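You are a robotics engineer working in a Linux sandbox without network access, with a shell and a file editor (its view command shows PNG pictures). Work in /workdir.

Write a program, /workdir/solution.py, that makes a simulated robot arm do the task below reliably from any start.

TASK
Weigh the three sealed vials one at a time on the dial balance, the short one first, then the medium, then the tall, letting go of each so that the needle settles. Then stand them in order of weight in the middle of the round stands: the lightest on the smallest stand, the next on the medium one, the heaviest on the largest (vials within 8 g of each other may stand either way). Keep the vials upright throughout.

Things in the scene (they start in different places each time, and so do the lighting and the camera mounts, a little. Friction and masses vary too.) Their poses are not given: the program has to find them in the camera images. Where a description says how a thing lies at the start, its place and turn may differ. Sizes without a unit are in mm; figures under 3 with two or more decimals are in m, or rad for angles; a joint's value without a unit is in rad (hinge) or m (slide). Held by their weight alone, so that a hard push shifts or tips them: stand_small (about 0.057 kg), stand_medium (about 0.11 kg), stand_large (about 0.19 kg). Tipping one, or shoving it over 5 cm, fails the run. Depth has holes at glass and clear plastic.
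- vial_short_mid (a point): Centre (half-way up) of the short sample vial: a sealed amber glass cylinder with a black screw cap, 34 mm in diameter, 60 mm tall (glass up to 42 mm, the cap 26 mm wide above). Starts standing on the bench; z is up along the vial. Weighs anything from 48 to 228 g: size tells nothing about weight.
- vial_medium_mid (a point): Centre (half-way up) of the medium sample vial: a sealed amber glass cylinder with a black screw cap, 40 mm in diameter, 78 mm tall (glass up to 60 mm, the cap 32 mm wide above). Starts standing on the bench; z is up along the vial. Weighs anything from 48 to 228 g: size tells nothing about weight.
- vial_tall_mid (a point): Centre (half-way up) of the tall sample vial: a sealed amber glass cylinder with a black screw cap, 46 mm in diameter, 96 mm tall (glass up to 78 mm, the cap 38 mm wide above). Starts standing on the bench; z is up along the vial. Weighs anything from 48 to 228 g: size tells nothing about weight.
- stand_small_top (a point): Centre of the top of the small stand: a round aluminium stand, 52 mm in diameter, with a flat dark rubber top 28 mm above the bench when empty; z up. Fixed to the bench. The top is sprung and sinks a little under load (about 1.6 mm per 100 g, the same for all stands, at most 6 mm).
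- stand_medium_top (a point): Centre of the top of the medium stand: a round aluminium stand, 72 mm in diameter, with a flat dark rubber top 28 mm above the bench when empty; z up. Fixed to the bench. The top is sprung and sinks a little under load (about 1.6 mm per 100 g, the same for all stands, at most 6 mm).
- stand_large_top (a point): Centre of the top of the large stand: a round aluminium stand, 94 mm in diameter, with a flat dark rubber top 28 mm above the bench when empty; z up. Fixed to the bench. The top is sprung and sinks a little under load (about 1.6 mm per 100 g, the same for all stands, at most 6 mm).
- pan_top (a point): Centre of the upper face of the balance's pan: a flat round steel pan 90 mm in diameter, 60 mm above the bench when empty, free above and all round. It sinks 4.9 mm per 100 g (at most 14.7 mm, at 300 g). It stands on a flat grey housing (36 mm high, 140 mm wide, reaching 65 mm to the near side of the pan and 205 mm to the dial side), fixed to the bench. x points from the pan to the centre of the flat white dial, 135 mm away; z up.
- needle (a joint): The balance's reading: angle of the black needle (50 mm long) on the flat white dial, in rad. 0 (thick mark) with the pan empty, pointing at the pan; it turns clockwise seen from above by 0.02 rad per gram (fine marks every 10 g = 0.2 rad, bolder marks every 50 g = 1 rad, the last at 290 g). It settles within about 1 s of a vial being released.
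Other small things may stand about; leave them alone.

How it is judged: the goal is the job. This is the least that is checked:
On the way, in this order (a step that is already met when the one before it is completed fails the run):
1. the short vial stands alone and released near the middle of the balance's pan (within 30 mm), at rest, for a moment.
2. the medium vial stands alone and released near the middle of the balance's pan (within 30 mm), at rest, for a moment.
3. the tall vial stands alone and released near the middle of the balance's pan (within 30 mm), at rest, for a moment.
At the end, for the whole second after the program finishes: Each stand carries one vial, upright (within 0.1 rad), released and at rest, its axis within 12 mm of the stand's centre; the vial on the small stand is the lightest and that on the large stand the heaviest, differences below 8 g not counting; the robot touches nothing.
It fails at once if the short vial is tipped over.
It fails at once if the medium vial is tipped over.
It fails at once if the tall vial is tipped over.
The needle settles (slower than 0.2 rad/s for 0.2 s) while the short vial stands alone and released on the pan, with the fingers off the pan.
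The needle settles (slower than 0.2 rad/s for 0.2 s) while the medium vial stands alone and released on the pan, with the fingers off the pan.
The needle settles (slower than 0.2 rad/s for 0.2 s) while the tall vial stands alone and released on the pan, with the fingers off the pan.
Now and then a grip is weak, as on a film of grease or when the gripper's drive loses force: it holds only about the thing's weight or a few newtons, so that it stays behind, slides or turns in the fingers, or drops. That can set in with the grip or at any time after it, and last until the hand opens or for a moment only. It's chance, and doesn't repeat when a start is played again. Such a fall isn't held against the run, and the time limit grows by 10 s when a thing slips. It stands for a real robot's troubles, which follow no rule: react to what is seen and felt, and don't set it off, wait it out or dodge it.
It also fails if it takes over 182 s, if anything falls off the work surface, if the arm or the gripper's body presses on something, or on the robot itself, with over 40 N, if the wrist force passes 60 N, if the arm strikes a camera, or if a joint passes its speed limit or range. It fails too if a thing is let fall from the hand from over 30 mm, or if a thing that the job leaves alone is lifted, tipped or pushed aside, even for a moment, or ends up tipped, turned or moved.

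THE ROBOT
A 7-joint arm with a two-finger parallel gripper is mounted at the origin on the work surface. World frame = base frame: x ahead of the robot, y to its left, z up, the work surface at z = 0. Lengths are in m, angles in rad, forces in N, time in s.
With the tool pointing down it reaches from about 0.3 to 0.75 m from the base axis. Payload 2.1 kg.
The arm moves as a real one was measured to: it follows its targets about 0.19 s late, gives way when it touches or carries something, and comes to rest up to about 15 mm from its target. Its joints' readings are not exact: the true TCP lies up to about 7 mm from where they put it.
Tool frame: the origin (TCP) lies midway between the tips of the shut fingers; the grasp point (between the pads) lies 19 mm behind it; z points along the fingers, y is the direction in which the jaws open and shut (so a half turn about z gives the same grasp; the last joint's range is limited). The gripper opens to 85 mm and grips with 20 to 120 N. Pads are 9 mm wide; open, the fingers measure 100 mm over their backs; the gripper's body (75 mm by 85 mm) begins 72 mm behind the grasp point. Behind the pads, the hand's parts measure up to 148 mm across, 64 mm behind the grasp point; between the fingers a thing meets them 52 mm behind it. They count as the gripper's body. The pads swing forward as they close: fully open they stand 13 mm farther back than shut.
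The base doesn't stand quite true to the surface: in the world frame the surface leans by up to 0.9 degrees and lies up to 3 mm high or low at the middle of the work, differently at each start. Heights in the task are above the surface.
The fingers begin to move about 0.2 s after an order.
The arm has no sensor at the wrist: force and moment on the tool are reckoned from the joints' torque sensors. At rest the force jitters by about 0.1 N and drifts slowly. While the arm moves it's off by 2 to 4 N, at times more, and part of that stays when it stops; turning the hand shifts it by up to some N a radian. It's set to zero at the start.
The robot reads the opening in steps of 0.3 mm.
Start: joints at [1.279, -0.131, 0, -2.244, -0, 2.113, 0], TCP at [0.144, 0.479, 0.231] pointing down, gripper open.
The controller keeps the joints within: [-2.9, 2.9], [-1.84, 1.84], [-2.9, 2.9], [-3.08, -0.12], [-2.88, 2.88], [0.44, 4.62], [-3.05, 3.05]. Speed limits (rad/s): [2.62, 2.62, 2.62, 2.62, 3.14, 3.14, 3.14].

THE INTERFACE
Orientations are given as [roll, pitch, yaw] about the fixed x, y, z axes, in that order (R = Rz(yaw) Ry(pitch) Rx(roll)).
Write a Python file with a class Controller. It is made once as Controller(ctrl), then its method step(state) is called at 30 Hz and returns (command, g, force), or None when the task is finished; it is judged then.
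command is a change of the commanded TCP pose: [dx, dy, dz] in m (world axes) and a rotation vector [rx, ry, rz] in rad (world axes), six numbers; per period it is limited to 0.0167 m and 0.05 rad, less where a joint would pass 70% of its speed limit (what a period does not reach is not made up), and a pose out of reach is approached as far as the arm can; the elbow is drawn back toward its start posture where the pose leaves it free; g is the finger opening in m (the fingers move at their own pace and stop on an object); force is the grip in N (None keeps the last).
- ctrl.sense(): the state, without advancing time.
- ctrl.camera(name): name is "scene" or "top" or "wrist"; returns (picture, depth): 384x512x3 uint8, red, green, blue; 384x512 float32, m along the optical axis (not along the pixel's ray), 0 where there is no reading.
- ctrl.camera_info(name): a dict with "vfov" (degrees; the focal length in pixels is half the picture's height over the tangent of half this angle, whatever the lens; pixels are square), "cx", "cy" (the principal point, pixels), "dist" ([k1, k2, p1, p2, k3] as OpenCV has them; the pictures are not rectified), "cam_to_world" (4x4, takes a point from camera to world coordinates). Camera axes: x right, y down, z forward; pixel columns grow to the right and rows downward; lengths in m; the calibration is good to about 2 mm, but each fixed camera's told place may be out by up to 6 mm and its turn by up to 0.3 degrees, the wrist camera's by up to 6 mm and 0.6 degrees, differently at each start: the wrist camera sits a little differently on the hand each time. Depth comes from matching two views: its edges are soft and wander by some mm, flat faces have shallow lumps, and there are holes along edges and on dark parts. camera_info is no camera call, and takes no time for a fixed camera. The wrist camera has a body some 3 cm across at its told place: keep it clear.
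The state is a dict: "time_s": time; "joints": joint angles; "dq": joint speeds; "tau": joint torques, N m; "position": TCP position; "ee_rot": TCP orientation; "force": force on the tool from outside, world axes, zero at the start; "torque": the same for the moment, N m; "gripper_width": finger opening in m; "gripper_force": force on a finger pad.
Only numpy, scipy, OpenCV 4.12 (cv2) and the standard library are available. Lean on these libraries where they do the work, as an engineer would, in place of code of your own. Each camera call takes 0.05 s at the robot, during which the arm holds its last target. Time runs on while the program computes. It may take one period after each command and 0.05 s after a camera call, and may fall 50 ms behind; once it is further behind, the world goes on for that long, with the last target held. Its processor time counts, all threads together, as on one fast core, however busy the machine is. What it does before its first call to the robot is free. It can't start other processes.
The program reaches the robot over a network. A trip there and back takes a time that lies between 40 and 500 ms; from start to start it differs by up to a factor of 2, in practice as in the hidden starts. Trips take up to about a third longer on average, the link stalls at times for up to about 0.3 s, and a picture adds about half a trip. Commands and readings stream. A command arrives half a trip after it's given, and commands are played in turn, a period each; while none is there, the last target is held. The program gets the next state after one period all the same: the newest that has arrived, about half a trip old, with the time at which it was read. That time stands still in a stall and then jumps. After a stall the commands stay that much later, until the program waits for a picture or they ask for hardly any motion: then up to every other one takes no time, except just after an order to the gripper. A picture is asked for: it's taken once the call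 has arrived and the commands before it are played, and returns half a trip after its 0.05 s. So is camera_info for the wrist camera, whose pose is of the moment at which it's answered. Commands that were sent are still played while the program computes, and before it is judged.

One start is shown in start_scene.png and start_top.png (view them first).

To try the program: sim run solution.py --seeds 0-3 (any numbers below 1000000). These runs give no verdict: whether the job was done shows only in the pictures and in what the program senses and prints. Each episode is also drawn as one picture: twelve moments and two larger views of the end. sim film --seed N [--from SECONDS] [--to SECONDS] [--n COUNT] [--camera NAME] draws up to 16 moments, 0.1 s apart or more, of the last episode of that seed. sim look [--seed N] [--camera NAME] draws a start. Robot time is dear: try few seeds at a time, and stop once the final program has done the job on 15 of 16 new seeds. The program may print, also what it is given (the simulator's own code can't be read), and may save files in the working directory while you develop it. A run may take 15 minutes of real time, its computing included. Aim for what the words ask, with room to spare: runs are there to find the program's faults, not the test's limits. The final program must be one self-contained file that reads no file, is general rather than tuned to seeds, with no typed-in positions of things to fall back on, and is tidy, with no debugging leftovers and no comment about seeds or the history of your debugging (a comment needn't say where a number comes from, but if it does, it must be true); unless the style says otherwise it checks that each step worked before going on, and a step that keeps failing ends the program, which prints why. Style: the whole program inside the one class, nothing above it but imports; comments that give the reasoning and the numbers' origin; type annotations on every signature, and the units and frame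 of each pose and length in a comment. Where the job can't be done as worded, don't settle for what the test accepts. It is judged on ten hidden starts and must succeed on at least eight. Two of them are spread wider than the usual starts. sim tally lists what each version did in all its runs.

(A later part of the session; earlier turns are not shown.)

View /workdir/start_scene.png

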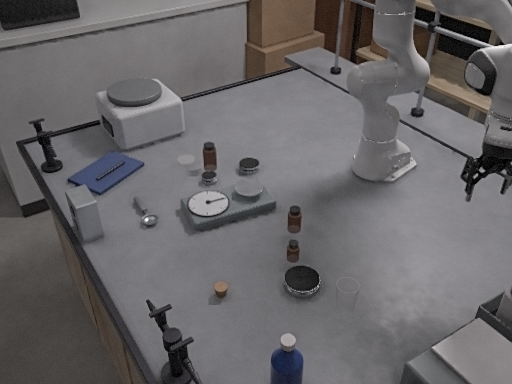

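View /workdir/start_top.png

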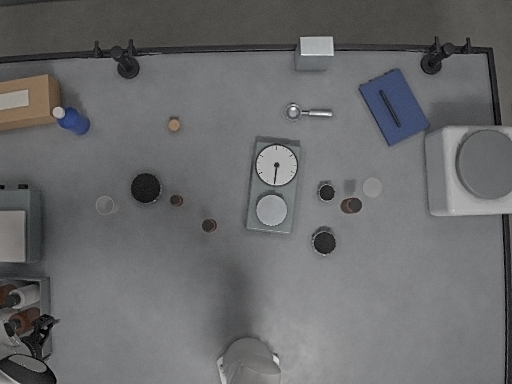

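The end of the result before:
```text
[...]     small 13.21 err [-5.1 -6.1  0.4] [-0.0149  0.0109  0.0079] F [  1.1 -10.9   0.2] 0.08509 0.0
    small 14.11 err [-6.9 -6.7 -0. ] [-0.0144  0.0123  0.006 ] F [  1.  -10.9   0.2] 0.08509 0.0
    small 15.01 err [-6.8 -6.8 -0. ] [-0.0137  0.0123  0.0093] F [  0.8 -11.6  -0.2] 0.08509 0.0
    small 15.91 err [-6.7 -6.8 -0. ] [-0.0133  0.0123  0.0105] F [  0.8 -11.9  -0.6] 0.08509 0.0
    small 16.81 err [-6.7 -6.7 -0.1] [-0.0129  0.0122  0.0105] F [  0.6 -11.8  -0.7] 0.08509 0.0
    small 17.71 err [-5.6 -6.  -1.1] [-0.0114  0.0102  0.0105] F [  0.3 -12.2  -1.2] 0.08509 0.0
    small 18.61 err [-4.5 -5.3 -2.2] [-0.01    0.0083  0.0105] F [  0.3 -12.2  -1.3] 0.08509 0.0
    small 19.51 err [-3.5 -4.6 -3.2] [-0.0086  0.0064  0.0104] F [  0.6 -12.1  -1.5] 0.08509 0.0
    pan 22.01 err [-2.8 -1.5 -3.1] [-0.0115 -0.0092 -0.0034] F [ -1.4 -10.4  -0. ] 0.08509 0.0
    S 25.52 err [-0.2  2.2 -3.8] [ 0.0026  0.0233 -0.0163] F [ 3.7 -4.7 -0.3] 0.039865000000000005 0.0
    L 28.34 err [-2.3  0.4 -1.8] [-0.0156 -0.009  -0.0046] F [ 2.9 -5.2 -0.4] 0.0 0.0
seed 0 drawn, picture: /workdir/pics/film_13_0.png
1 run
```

```bash
cd /workdir; python3 -c "
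import cv2,numpy as np,pickle
log,pics,res=pickle.load(open('data/e1.pkl','rb'))
r=[]
for t,(p,z),I,st in pics[1:]:
    c=cv2.applyColorMap(np.clip((z-.1)/.3*255,0,255).astype('u1'),cv2.COLORMAP_TURBO); c[z==0]=0
    r.append(np.hstack([p[...,::-1],c]))
    from scipy.spatial.transform import Rotation as R
    T=np.eye(4);T[:3,:3]=R.from_euler('xyz',st['ee_rot']).as_matrix();T[:3,3]=st['position']
    print((np.linalg.inv(T)@I['cam_to_world'])[:3].round(4).ravel())
cv2.imwrite('m.png',np.vstack([np.hstack(r[i:i+2]) for i in (0,2,4)]))
for l in log[::4][:75]: print(l['tag'],round(l['time_s'],2),(l['cmd']*1e3).round(1),(l['position']*1e3).round(1),l['force'].round(1))
"; python3 -c "import matplotlib"
```

View /workdir/m.png

```text
[ 9.000e-04  9.570e-01  2.900e-01 -8.350e-02 -1.000e+00  6.000e-04
  1.100e-03  1.480e-02  8.000e-04 -2.900e-01  9.570e-01 -1.697e-01]
[ 9.000e-04  9.570e-01  2.900e-01 -8.350e-02 -1.000e+00  6.000e-04
  1.100e-03  1.480e-02  8.000e-04 -2.900e-01  9.570e-01 -1.697e-01]
[ 9.000e-04  9.570e-01  2.900e-01 -8.350e-02 -1.000e+00  6.000e-04
  1.100e-03  1.480e-02  8.000e-04 -2.900e-01  9.570e-01 -1.697e-01]
[ 9.000e-04  9.570e-01  2.900e-01 -8.350e-02 -1.000e+00  6.000e-04
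  1.100e-03  1.480e-02  8.000e-04 -2.900e-01  9.570e-01 -1.697e-01]
[ 9.000e-04  9.570e-01  2.900e-01 -8.350e-02 -1.000e+00  6.000e-04
  1.100e-03  1.480e-02  8.000e-04 -2.900e-01  9.570e-01 -1.697e-01]
[ 9.000e-04  9.570e-01  2.900e-01 -8.350e-02 -1.000e+00  6.000e-04
  1.100e-03  1.480e-02  8.000e-04 -2.900e-01  9.570e-01 -1.697e-01]
 0.0 [143.6 478.1 230.8] [143.6 478.1 230.8] [0. 0. 0.]
v0 1.07 [144.3 477.4 230.7] [143.6 478.1 230.8] [-0.1 -0.1  0. ]
v0 1.21 [148.2 473.1 229.9] [143.6 478.1 230.8] [-0.  -0.1  0. ]
v0 1.34 [157.4 463.1 227.9] [143.7 478.  230.7] [-0.1  0.   0.2]
v0 1.48 [172.7 446.4 224.6] [145.6 475.9 229.1] [-0.8  0.9  0.3]
v0 1.61 [193.6 423.5 220.2] [152.7 469.  225.4] [-1.1  1.9 -0.3]
v0 1.74 [219.3 395.6 214.7] [167.1 454.5 221.2] [-0.4  2.  -1.1]
v0 1.88 [248.  364.3 208.6] [189.  433.1 217.2] [-0.9  1.9 -1.2]
v0 2.01 [277.7 331.9 202.2] [216.1 405.6 212.8] [-1.2  2.  -1.2]
v0 2.14 [306.3 300.6 196.1] [245.7 373.6 207.6] [-1.1  1.8 -2. ]
v0 2.27 [332.  272.6 190.7] [275.6 339.7 201.8] [-2.5  1.2 -0.2]
v0 2.41 [352.9 249.7 186.2] [303.7 306.7 196. ] [-1.1  0.7 -1.5]
v0 2.54 [368.2 233.1 182.9] [328.4 277.1 190.7] [-0.7  0.4 -0.7]
v0 2.67 [377.4 223.  181. ] [347.7 252.7 187.3] [-0.   0.9 -0.8]
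v0 2.81 [381.4 218.7 180.1] [361.6 234.9 185.8] [-0.6  0.1 -0.8]
v0 2.94 [382. 218. 180.] [370.3 223.7 184. ] [ 0.2  0.7 -0.1]
v0 3.08 [382. 218. 180.] [374.6 218.  182.1] [ 0.7  1.1 -0.7]
v0 3.21 [382. 218. 180.] [376.2 215.9 180.9] [ 0.4  0.6 -0.8]
v0 3.34 [382. 218. 180.] [376.4 215.8 180.8] [ 0.1  0.8 -0.5]
v0 3.48 [382. 218. 180.] [376.6 215.8 181.1] [-0.2  0.9 -0.4]
v0 3.61 [382. 218. 180.] [377.  215.2 181.3] [-0.5  1.  -0.9]
v0 3.74 [382. 218. 180.] [377.5 214.4 181.4] [-0.6  1.  -1. ]
v0 3.88 [382. 218. 180.] [377.7 214.1 181.4] [-0.5  0.8 -0.9]
v1 4.33 [382.  218.  179.8] [377.8 213.8 181.3] [-0.5  1.  -1.1]
v1 4.46 [382.  218.  176.5] [377.9 213.8 181.2] [-0.5  0.9 -1. ]
v1 4.59 [382.  218.  167.4] [377.9 214.  181.2] [-0.5  0.8 -0.9]
v1 4.72 [382.  218.  153.7] [378.6 214.5 179.8] [-0.7  0.7 -0.1]
v1 4.86 [382. 218. 139.] [379.4 215.  173.6] [-0.5 -0.1  0.2]
v1 4.99 [382.  218.  127.3] [379.4 215.2 161.3] [-0.8  0.3 -0.1]
v1 5.12 [382.  218.  121.2] [379.  215.  145.9] [-1.  -0.  -0.1]
v1 5.26 [382. 218. 120.] [378.7 214.7 132. ] [-1.  -0.6  0.6]
v1 5.39 [382. 218. 120.] [378.8 214.6 123.2] [-0.7  0.5 -0.1]
v1 5.53 [382. 218. 120.] [379.1 214.6 120.2] [-0.7 -0.2  0.1]
v1 5.66 [382. 218. 120.] [379.4 214.7 120.2] [-0.7 -0.1  0.3]
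v1 5.79 [382. 218. 120.] [379.5 214.7 120.3] [-0.8 -0.2  0.2]
v1 5.92 [382. 218. 120.] [379.5 214.7 120.4] [-0.7 -0.1  0.1]
v1 6.06 [382. 218. 120.] [379.5 214.7 120.4] [-0.8 -0.1  0.1]
v1 6.19 [382. 218. 120.] [379.5 214.7 120.5] [-0.8 -0.1 -0.1]
v2 6.65 [382. 218. 120.] [379.6 214.7 120.6] [-0.8 -0.  -0.1]
v2 6.78 [382. 218. 120.] [379.6 214.7 120.6] [-0.8  0.1 -0. ]
v2 6.92 [382. 218. 120.] [379.6 214.8 120.6] [-0.8  0.1 -0.1]
v2 7.05 [382. 218. 120.] [379.6 214.8 120.7] [-0.8  0.  -0.1]
v2 7.18 [382. 218. 120.] [379.6 214.7 120.7] [-0.9  0.4 -0. ]
v2 7.32 [382. 218. 120.] [379.9 214.2 120.7] [-0.3  0.  -0.5]
v2 7.45 [382. 218. 120.] [380.  214.  120.8] [ 0.1 -0.5 -0.9]
v2 7.58 [382. 218. 120.] [380.  214.2 120.8] [ 1.1  0.4 -0.8]
v2 7.72 [382. 218. 120.] [379.9 214.3 120.9] [ 1.7  0.7 -1. ]
v2 7.85 [382. 218. 120.] [379.9 214.4 120.9] [ 2.3  0.2 -0.4]
v2 7.98 [382. 218. 120.] [379.9 214.3 121. ] [ 2.2 -0.7 -0.3]
v2 8.12 [382. 218. 120.] [380.  214.3 121. ] [ 3.  -0.7 -0.2]
v2 8.25 [382. 218. 120.] [380.  214.3 121.1] [ 2.5 -2.4  0.3]
v2 8.38 [382. 218. 120.] [380.  214.3 121.1] [ 2.6 -3.   0.5]
v2 8.52 [382. 218. 120.] [380.  214.3 121.1] [ 3.9 -3.9 -0. ]
v2 8.65 [382. 218. 120.] [380.1 214.2 121.1] [ 3.7 -5.1 -0.2]
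v2 8.78 [382. 218. 120.] [380.1 214.2 121.1] [ 4.5 -5.8 -0.3]
v2 8.92 [382. 218. 120.] [380.1 214.2 121.1] [ 3.7 -6.7 -0.1]
v2 9.05 [382. 218. 120.] [380.1 214.1 121.1] [ 2.2 -8.6 -0.7]
v2 9.18 [382. 218. 120.] [380.1 214.1 121.1] [ 2.6 -8.8  0.2]
v2 9.32 [382. 218. 120.] [380.1 214.1 121. ] [ 2.4 -9.   0.6]
v2 9.45 [382. 218. 120.] [380.1 214.1 121. ] [ 1.7 -9.6 -0.3]
v2 9.58 [382. 218. 120.] [380.1 214.  121. ] [  1.3 -10.3  -0.3]
v2 9.72 [382. 218. 120.] [380.1 214.  121. ] [  0.9 -11.4  -0.6]
v2 9.85 [382. 218. 120.] [380.1 214.  121. ] [  1.2 -11.4   0.3]
v2 9.98 [382. 218. 120.] [380.1 214.  121. ] [  0.5 -12.    0.6]
v2 10.12 [382. 218. 120.] [380.1 214.  121. ] [  0.4 -11.4   0.6]
v2 10.25 [382. 218. 120.] [380.1 214.  121. ] [  0.4 -11.5   0.6]
v2 10.38 [382. 218. 120.] [380.1 214.  121. ] [  0.4 -11.6   0.6]
v2 10.52 [382. 218. 120.] [380.1 214.  121. ] [  0.4 -11.4   0.5]
v2 10.65 [382. 218. 120.] [380.1 214.  121. ] [  0.5 -11.4   0.6]
v2 10.78 [382. 218. 120.] [380.1 214.  121. ] [  0.4 -11.5   0.6]
v2 10.92 [382. 218. 120.] [380.1 214.  121. ] [  0.5 -11.4   0.7]
v2 11.05 [382. 218. 120.] [380.1 214.  121. ] [  0.5 -11.4   0.6]
small 11.51 [383. 218. 120.] [380.2 213.8 121. ] [  0.3 -11.4   0.4]
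small 11.64 [384. 218. 120.] [380.2 213.8 121. ] [  0.2 -11.4   0.5]
small 11.78 [384. 218. 120.] [380.4 213.4 121. ] [  0.4 -11.3   0.4]
Traceback (most recent call last):
  File "<string>", line 1, in <module>
    import matplotlib
ModuleNotFoundError: No module named 'matplotlib'
```

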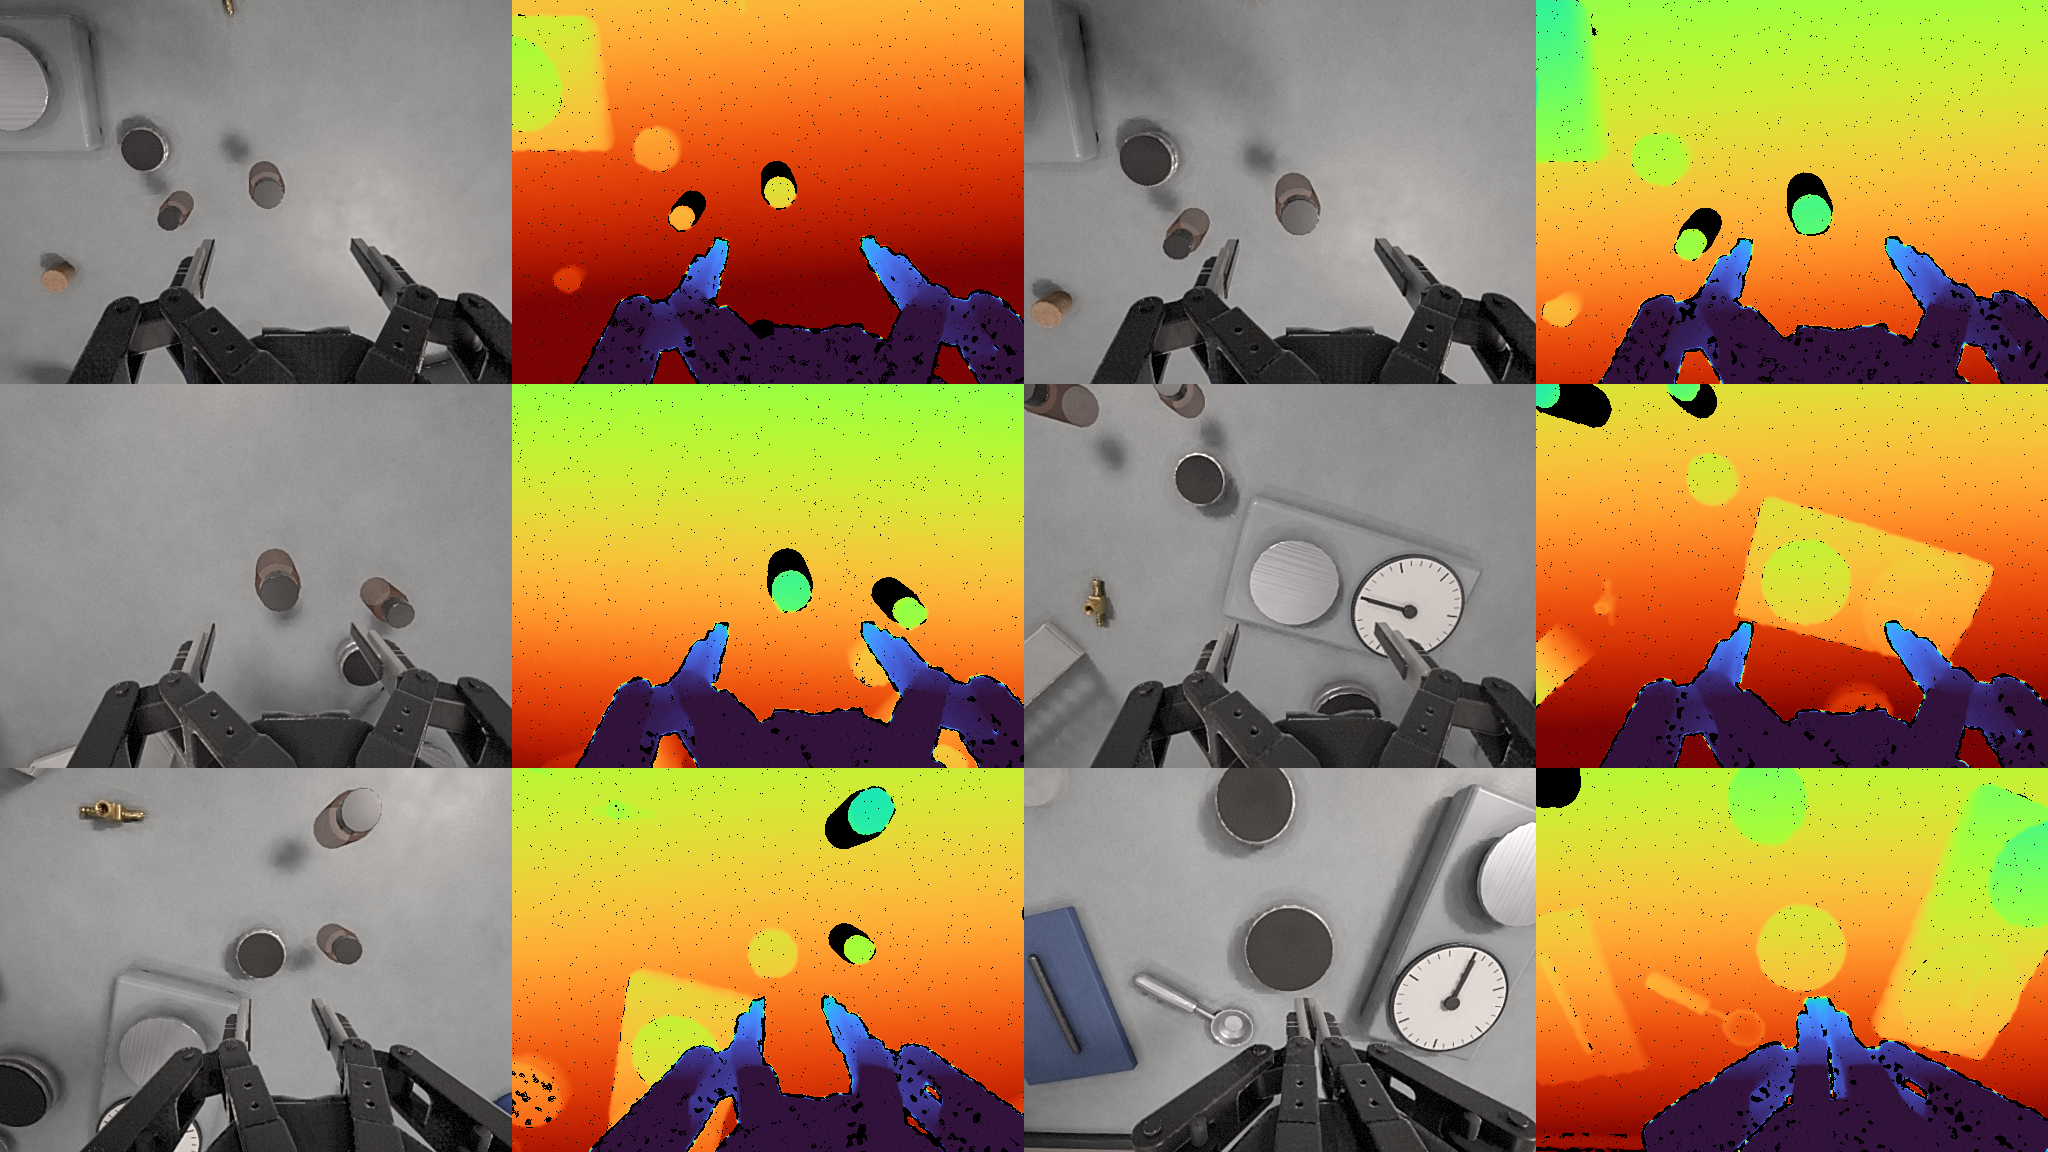

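```bash
cd /workdir; cat > kin.py <<'E'
import numpy as np
from scipy.spatial.transform import Rotation as Rot
A=[0,0,0,.0825,-.0825,0,.088];D=[.333,0,.316,0,.384,0,0];AL=[0,-1,1,1,-1,1,1]
def fk(q):
    T=np.eye(4);Z=[];O=[]
    for a,d,al,t in zip(A,D,AL,q):
        ca,sa=np.cos(al*np.pi/2),np.sin(al*np.pi/2);c,s=np.cos(t),np.sin(t)
        T=T@np.array([[c,-s,0,a],[s*ca,c*ca,-sa,-d*sa],[s*sa,c*sa,ca,d*ca],[0,0,0,1]]);Z.append(T[:3,2]);O.append(T[:3,3])
    return T,np.array(Z),np.array(O)
if __name__=='__main__':
    import pickle
    log,_,_=pickle.load(open('data/e1.pkl','rb'))
    T,Z,O=fk(log[0]['joints']);print(np.linalg.inv(T)@np.r_[log[0]['position'],1],Rot.from_matrix(T[:3,:3]).as_euler('xyz'))
    t=np.array([l['time_s'] for l in log]);np.set_printoptions(suppress=True,linewidth=200)
    for i in range(10,len(log),7):
        l=log[i];k=log[i-9];T,Z,O=fk(l['joints']);J=np.vstack([np.cross(Z,l['position']-O).T,Z.T])
        e=np.r_[k['cmd']-l['position'],(Rot.from_euler('xyz',k['cR'])*Rot.from_euler('xyz',l['ee_rot']).inv()).as_rotvec()]
        print(l['tag'],round(l['time_s'],2),(np.linalg.pinv(J)@e*1e3).round(1),l['dq'].round(2))
    print(log[-1]['joints'])
E
python3 kin.py
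```

```text
[-3.46944695e-17 -6.38378239e-16  2.98426000e-01  1.00000000e+00] [3.14159201e+00 1.07730536e-03 1.27899843e+00]
v0 1.27 [-0. -0. -0. -0. -0.  0. -0.] [-0. -0.  0.  0. -0. -0. -0.]
v0 1.51 [-1.2 -9.1 -2.  -7.4 -1.5  3.6 -8.7] [-0.03 -0.   -0.07 -0.06 -0.   -0.   -0.07]
v0 1.74 [ -1.  -30.7  -0.9 -26.6  -7.4  18.3  -9.9] [-0.17 -0.16 -0.2  -0.24 -0.03  0.02 -0.34]
v0 1.98 [  1.8 -39.4   3.6 -37.7  -8.7  26.9  -5.6] [-0.29 -0.26 -0.31 -0.36 -0.11  0.1  -0.53]
v0 2.21 [  3.4 -36.7   7.1 -36.3  -9.7  27.2  -2.6] [-0.38 -0.2  -0.37 -0.3  -0.15  0.13 -0.64]
v0 2.44 [  2.8 -27.2   8.  -27.4 -12.5  24.3  -1.9] [-0.38 -0.04 -0.33 -0.13 -0.11  0.13 -0.63]
v0 2.67 [  1.4 -10.    5.9 -14.5 -15.   23.   -4.2] [-0.3   0.   -0.19 -0.03 -0.03  0.08 -0.47]
v0 2.91 [  0.6   9.    1.8  -2.5 -14.1  23.8  -8.3] [-0.2   0.05 -0.01 -0.    0.    0.05 -0.23]
v0 3.14 [  0.7  10.3   0.5   2.8 -10.3  20.2  -8.8] [-0.07  0.03  0.03 -0.    0.    0.02 -0.05]
v0 3.38 [  1.1   8.9  -1.5   2.9  -3.9  19.3 -10.1] [-0.1   0.01  0.11 -0.   -0.   -0.   -0.  ]
v0 3.61 [  2.    9.6  -4.1   2.7   3.6  20.  -13.6] [-0.1   0.01  0.1   0.    0.    0.   -0.02]
v0 3.84 [  3.4   9.7  -5.    2.5   9.2  20.4 -15.1] [-0.09  0.01  0.09 -0.    0.02  0.   -0.02]
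v1 4.39 [  3.6   9.   -5.    2.3  10.5  20.4 -15.5] [-0.01  0.    0.01 -0.    0.   -0.   -0.  ]
v1 4.62 [  3.3   8.6  -4.9   2.1  10.1  19.7 -15.4] [-0.06  0.02  0.06 -0.    0.02  0.02 -0.02]
v1 4.86 [  3.1   9.9  -4.8  -1.9  10.   21.3 -15.4] [-0.07  0.13  0.06 -0.09  0.04  0.22 -0.04]
v1 5.09 [  2.9  11.3  -4.6  -1.3  11.3  22.7 -16.5] [-0.06  0.23  0.05 -0.12  0.05  0.32 -0.04]
v1 5.33 [  2.4   6.1  -4.2  -2.4  13.3  23.9 -18.3] [-0.06  0.16  0.06 -0.03  0.04  0.17 -0.02]
v1 5.56 [  2.   -0.   -3.8  -4.9  13.6  22.8 -18.7] [-0.06  0.    0.06  0.    0.01  0.01 -0.01]
v1 5.79 [  2.2   0.3  -3.6  -4.9  13.7  22.1 -18.6] [-0.05 -0.    0.05 -0.    0.01  0.   -0.01]
v1 6.03 [  2.2   0.5  -3.6  -4.9  13.7  22.2 -18.6] [-0.05 -0.    0.05 -0.    0.01  0.   -0.01]
v1 6.26 [  2.2   0.8  -3.6  -5.   13.8  22.2 -18.7] [-0.04 -0.    0.05 -0.    0.01  0.   -0.01]
v2 6.82 [  2.3   1.   -3.5  -5.   14.   22.3 -18.7] [-0.01 -0.    0.01  0.    0.   -0.   -0.  ]
v2 7.05 [  2.1   1.1  -3.3  -5.   13.1  22.3 -17.1] [-0.04 -0.    0.04 -0.    0.02  0.   -0.  ]
v2 7.28 [ 1.8  1.4 -0.2 -4.9  9.3 22.2  0.4] [-0.06 -0.    0.05  0.    0.02 -0.    0.18]
v2 7.52 [ 1.9  1.6  0.6 -4.9  8.9 22.3  4.1] [-0.06 -0.    0.07  0.    0.01 -0.    0.48]
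v2 7.75 [ 1.6  1.8  0.2 -4.9  9.4 22.3  4.3] [-0.08  0.    0.08 -0.    0.01 -0.    0.76]
v2 7.98 [ 1.5  2.   0.1 -5.  10.3 22.3  5.4] [-0.09 -0.    0.09  0.    0.02  0.    1.02]
v2 8.22 [ 1.4  2.2 -0.  -4.9 11.4 22.3  7. ] [-0.1  -0.    0.1  -0.    0.02  0.    1.22]
v2 8.45 [ 1.2  2.3 -0.1 -4.9 12.8 22.3  8.8] [-0.1   0.    0.1   0.    0.01  0.    1.34]
v2 8.68 [ 1.1  2.3 -0.2 -4.9 14.1 22.3 10.7] [-0.09  0.    0.09  0.    0.01  0.    1.37]
v2 8.92 [ 0.9  2.3 -0.3 -4.9 15.1 22.3 12.5] [-0.08  0.    0.08 -0.    0.01  0.    1.31]
v2 9.15 [ 0.9  2.2 -0.3 -4.9 15.8 22.3 14. ] [-0.06  0.    0.06  0.    0.01  0.    1.15]
v2 9.38 [ 0.8  2.1 -0.2 -4.9 16.1 22.2 15. ] [-0.04 -0.    0.04  0.    0.01  0.    0.92]
v2 9.62 [ 0.9  2.1 -0.1 -4.9 16.1 22.2 15.2] [-0.02 -0.    0.02  0.    0.    0.    0.65]
v2 9.85 [ 1.   2.1 -0.1 -4.9 15.9 22.2 14.3] [ 0.   -0.    0.   -0.   -0.   -0.    0.38]
v2 10.08 [ 1.2  2.  -0.3 -4.9 15.9 22.2 11.8] [-0.    0.   -0.   -0.    0.    0.    0.15]
v2 10.32 [ 1.5  2.  -0.6 -4.9 15.7 22.3  7.7] [-0.   -0.   -0.    0.    0.    0.    0.03]
v2 10.55 [ 1.7  2.  -0.8 -4.9 15.7 22.3  4.9] [0. 0. 0. 0. 0. 0. 0.]
v2 10.78 [ 1.7  2.  -0.8 -4.9 15.7 22.3  4.2] [ 0.  0. -0.  0.  0.  0.  0.]
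v2 11.02 [ 1.8  2.  -0.8 -4.9 15.6 22.3  3.8] [ 0. -0.  0.  0.  0.  0.  0.]
small 11.57 [ 2.1  2.  -0.6 -4.9 15.6 22.3  3.6] [ 0.  0. -0.  0.  0. -0.  0.]
small 11.81 [ 2.2  4.5 -0.4 -2.2 15.1 22.   2.8] [ 0.    0.   -0.01 -0.   -0.    0.    0.  ]
small 12.04 [ 2.8  6.8  0.2  0.6 14.5 21.7  2.2] [ 0.    0.   -0.01 -0.    0.    0.    0.  ]
small 12.28 [ 2.8  6.7  0.4  0.6 14.  21.7  2.6] [ 0.01 -0.   -0.02  0.    0.    0.    0.  ]
small 12.51 [ 2.6  6.8  0.4  0.6 13.3 21.7  3. ] [ 0.01  0.   -0.01  0.   -0.   -0.    0.  ]
small 12.74 [ 2.3 10.1  0.2  4.9 12.3 21.2  2. ] [ 0.01  0.   -0.02 -0.   -0.    0.   -0.  ]
small 12.97 [ 2.5 10.5  0.5  6.1 11.7 21.1  2. ] [ 0.01 -0.   -0.01 -0.    0.    0.    0.  ]
small 13.21 [ 2.3 10.5  0.4  6.1 11.2 21.1  2.3] [ 0.01 -0.   -0.01  0.    0.   -0.   -0.  ]
small 13.44 [ 2.3 10.5  0.5  6.1 10.8 21.1  2.6] [ 0.01 -0.   -0.01 -0.    0.   -0.   -0.  ]
small 13.68 [ 1.9 14.7  0.2 11.4  9.9 20.5  1.2] [ 0.    0.   -0.01 -0.   -0.   -0.   -0.  ]
small 13.91 [ 2.2 14.4  0.5 11.6  9.6 20.5  1.3] [ 0.01  0.   -0.01  0.    0.    0.   -0.  ]
small 14.14 [ 2.  14.4  0.4 11.6  9.3 20.5  1.6] [ 0.01 -0.   -0.01 -0.    0.   -0.    0.  ]
small 14.38 [ 1.9 14.3  0.4 11.5  9.  20.5  1.8] [ 0.01  0.   -0.    0.   -0.    0.    0.  ]
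small 14.61 [ 2.2 15.5  1.2 12.6  9.1 20.1  5.6] [ 0.01  0.01  0.    0.01 -0.   -0.    0.  ]
small 14.84 [ 1.8 14.4  0.9 11.7  8.9 20.1  5.8] [ 0.    0.   -0.01  0.    0.    0.    0.  ]
small 15.07 [ 1.9 14.3  1.1 11.7  8.7 20.1  5.9] [ 0.01 -0.   -0.   -0.    0.   -0.    0.  ]
small 15.31 [ 1.7 14.2  1.  11.5  8.4 20.1  6.1] [ 0.01  0.   -0.    0.    0.    0.    0.  ]
small 15.54 [ 2.  15.2  1.5 12.5  8.4 19.7  7.9] [ 0.01  0.01  0.    0.01  0.   -0.    0.01]
small 15.78 [ 1.7 14.3  1.2 11.8  8.3 19.7  7.6] [ 0.   -0.   -0.01  0.   -0.   -0.   -0.  ]
small 16.01 [ 1.8 14.3  1.4 11.8  8.1 19.7  7.7] [ 0.  0. -0. -0. -0. -0.  0.]
small 16.24 [ 1.6 14.1  1.1 11.5  7.9 19.7  7.3] [ 0.01  0.   -0.    0.01 -0.   -0.    0.01]
small 16.48 [ 1.8 15.   1.5 12.4  7.9 19.3  8.1] [ 0.01  0.01 -0.    0.01 -0.    0.    0.  ]
small 16.71 [ 1.7 14.2  1.3 11.9  7.8 19.3  7.8] [ 0.  0. -0.  0.  0.  0. -0.]
small 16.94 [ 1.8 14.2  1.5 11.9  7.7 19.3  7.9] [ 0.    0.   -0.01  0.    0.   -0.    0.  ]
small 17.18 [ 1.7 13.4  1.4 11.5  7.6 18.1  8. ] [ 0.    0.   -0.    0.01  0.    0.   -0.  ]
small 17.41 [ 1.7 10.   1.4 11.   7.5 13.5  8. ] [ 0.  0. -0.  0.  0.  0.  0.]
small 17.64 [ 1.7 10.   1.5 11.   7.4 13.5  8.1] [ 0. -0. -0. -0. -0.  0. -0.]
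small 17.88 [ 1.7 10.   1.5 11.   7.3 13.5  8.2] [ 0.  0. -0. -0.  0.  0.  0.]
small 18.11 [ 1.7  7.9  1.5 10.8  7.3 10.6  8.2] [ 0.    0.   -0.    0.01  0.   -0.    0.  ]
small 18.34 [ 1.7  5.9  1.5 10.3  7.2  7.7  8.2] [ 0. -0. -0.  0. -0. -0.  0.]
small 18.57 [ 1.7  5.9  1.5 10.3  7.1  7.7  8.3] [ 0. -0. -0. -0. -0.  0.  0.]
small 18.81 [ 1.7  5.9  1.5 10.3  7.   7.7  8.3] [ 0. -0. -0.  0. -0.  0. -0.]
small 19.04 [ 1.7  2.6  1.5 10.1  7.1  3.2  8.3] [0.   0.   0.   0.01 0.   0.   0.  ]
small 19.27 [1.6 1.7 1.5 9.5 7.  2.  8.3] [ 0.  0. -0. -0. -0. -0.  0.]
small 19.51 [1.6 1.7 1.5 9.5 6.9 2.  8.3] [ 0. -0. -0. -0. -0. -0.  0.]
pan 19.74 [1.6 1.7 1.5 9.5 6.9 2.  8.4] [ 0.  0. -0.  0. -0.  0.  0.]
pan 19.98 [ 1.8  4.2  1.6 10.9  5.5  0.5  5.8] [ 0.    0.   -0.09  0.04  0.    0.    0.  ]
pan 20.21 [ -2.5  19.3  -4.   24.2  -1.6 -14.4 -14.1] [-0.16  0.13 -0.23  0.24 -0.   -0.04 -0.14]
pan 20.44 [ -1.4  32.7  -2.7  37.3   0.1 -23.5 -17.4] [-0.33  0.36 -0.28  0.57 -0.   -0.19 -0.29]
pan 20.68 [  0.   40.5   2.5  46.9  19.3 -27.6 -20.6] [-0.33  0.49 -0.18  0.74  0.04 -0.26 -0.22]
pan 20.91 [ -3.7  37.3   5.7  50.8  25.1 -31.6 -20.6] [-0.23  0.42 -0.04  0.61  0.08 -0.22 -0.11]
pan 21.14 [ -6.9  22.6   6.   41.1  25.1 -31.  -21.4] [-0.06  0.18 -0.    0.23  0.01 -0.08 -0.01]
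pan 21.38 [ -7.8  11.    5.6  27.5  25.  -25.5 -21.9] [-0.02  0.01  0.04  0.02 -0.   -0.02 -0.  ]
pan 21.61 [ -8.1  10.6   3.8  25.6  21.9 -23.7 -19.7] [-0.05  0.    0.05  0.    0.   -0.    0.  ]
pan 21.84 [ -6.8  10.2   3.3  25.3  18.2 -23.6 -17.2] [-0.05  0.    0.05 -0.    0.   -0.    0.  ]
S 22.39 [ -5.    9.5   2.1  24.8  11.8 -23.5 -12.9] [-0.01  0.    0.01  0.   -0.   -0.   -0.  ]
S 22.62 [ -4.9   9.5   1.8  24.7  11.2 -23.5 -12.5] [-0.02 -0.    0.03 -0.    0.   -0.   -0.  ]
S 22.86 [ -4.9   7.    0.8  21.    7.8 -21.9 -12.8] [-0.04  0.    0.07 -0.   -0.    0.   -0.17]
S 23.09 [ -3.2  -5.6  -1.    1.5   0.6 -13.2  -9.3] [-0.04 -0.    0.11 -0.03  0.   -0.   -0.52]
S 23.32 [ -2.2 -27.   -2.1 -22.8  -5.1   4.5  -9.7] [-0.02 -0.06  0.15 -0.14 -0.04 -0.   -0.84]
S 23.56 [ -2.9 -34.8  -2.2 -36.   -7.   25.2 -14.7] [ 0.   -0.15  0.17 -0.23 -0.04  0.06 -1.06]
S 23.79 [ -3.3 -32.8  -2.  -37.   -8.8  29.3 -19.9] [ 0.   -0.15  0.17 -0.26 -0.02  0.1  -1.12]
S 24.02 [ -2.  -30.3  -0.8 -33.6 -10.8  27.8 -22.4] [-0.   -0.12  0.15 -0.21 -0.01  0.09 -0.98]
S 24.26 [  0.1 -27.5   1.  -29.8 -12.1  26.  -22.2] [ 0.04 -0.08  0.06 -0.14  0.    0.06 -0.67]
S 24.49 [  0.9 -24.4   1.5 -26.2 -11.7  24.5 -20.8] [ 0.05 -0.05  0.   -0.07 -0.    0.03 -0.32]
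S 24.73 [  1.2 -22.2   1.3 -23.6 -11.2  23.4 -15.4] [ 0.01 -0.01  0.   -0.02 -0.    0.01 -0.07]
S 24.96 [  1.  -21.6   0.6 -22.8 -11.   22.8  -9.6] [ 0.   -0.   -0.   -0.    0.    0.   -0.01]
S 25.19 [  0.3 -21.6  -0.1 -22.8 -10.9  22.7  -9.2] [ 0.01 -0.   -0.    0.    0.   -0.    0.  ]
S 25.43 [ -0.  -21.7  -0.4 -22.8 -10.5  22.7  -9.6] [ 0.02 -0.   -0.02 -0.    0.    0.    0.  ]
L 25.98 [ -0.1 -21.7  -0.3 -22.8  -9.5  22.7 -10. ] [ 0. -0. -0. -0. -0.  0.  0.]
L 26.21 [  0.5 -21.6   0.3 -22.6  -9.3  22.4  -8.6] [ 0.   -0.   -0.04  0.    0.    0.   -0.04]
L 26.44 [ -1.1  -9.1  -0.9  -6.6  -6.4  15.9 -10.1] [-0.07  0.   -0.23  0.03  0.   -0.   -0.32]
L 26.68 [ -2.5  24.7  -0.2  25.9   2.7  -2.7 -15.5] [-0.39  0.24 -0.28  0.37  0.    0.   -0.66]
L 26.91 [ -2.8  42.3   7.3  51.4  18.7 -31.2 -19.7] [-0.5   0.57 -0.19  0.79  0.08 -0.21 -0.71]
L 27.14 [ -8.1  51.5  10.5  75.8  19.6 -45.5 -23.9] [-0.33  0.51 -0.04  0.69  0.08 -0.2  -0.36]
L 27.38 [-49.   94.3   0.  160.2  29.9 -79.  -71.4] [-0.06  0.23  0.    0.39  0.01 -0.18 -0.1 ]
L 27.61 [-31.3  64.4   5.7 103.9  24.  -54.  -43.1] [-0.21  0.28 -0.    0.46  0.02 -0.17 -0.18]
L 27.84 [ -8.8  23.2  11.6  46.2  17.6 -35.9 -18.1] [-0.01  0.09  0.    0.1   0.   -0.03 -0.01]
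L 28.07 [-10.8  16.3   8.   36.6  15.7 -32.1 -16.9] [ 0.    0.    0.03  0.01 -0.   -0.01  0.  ]
L 28.31 [-10.7  16.2   6.   34.7  13.2 -30.8 -15.5] [-0.03 -0.    0.03  0.    0.   -0.    0.  ]
[-0.15808042  0.54428261 -0.09395207 -1.56521689  0.04162203  2.11954384 -0.25514   ]
```

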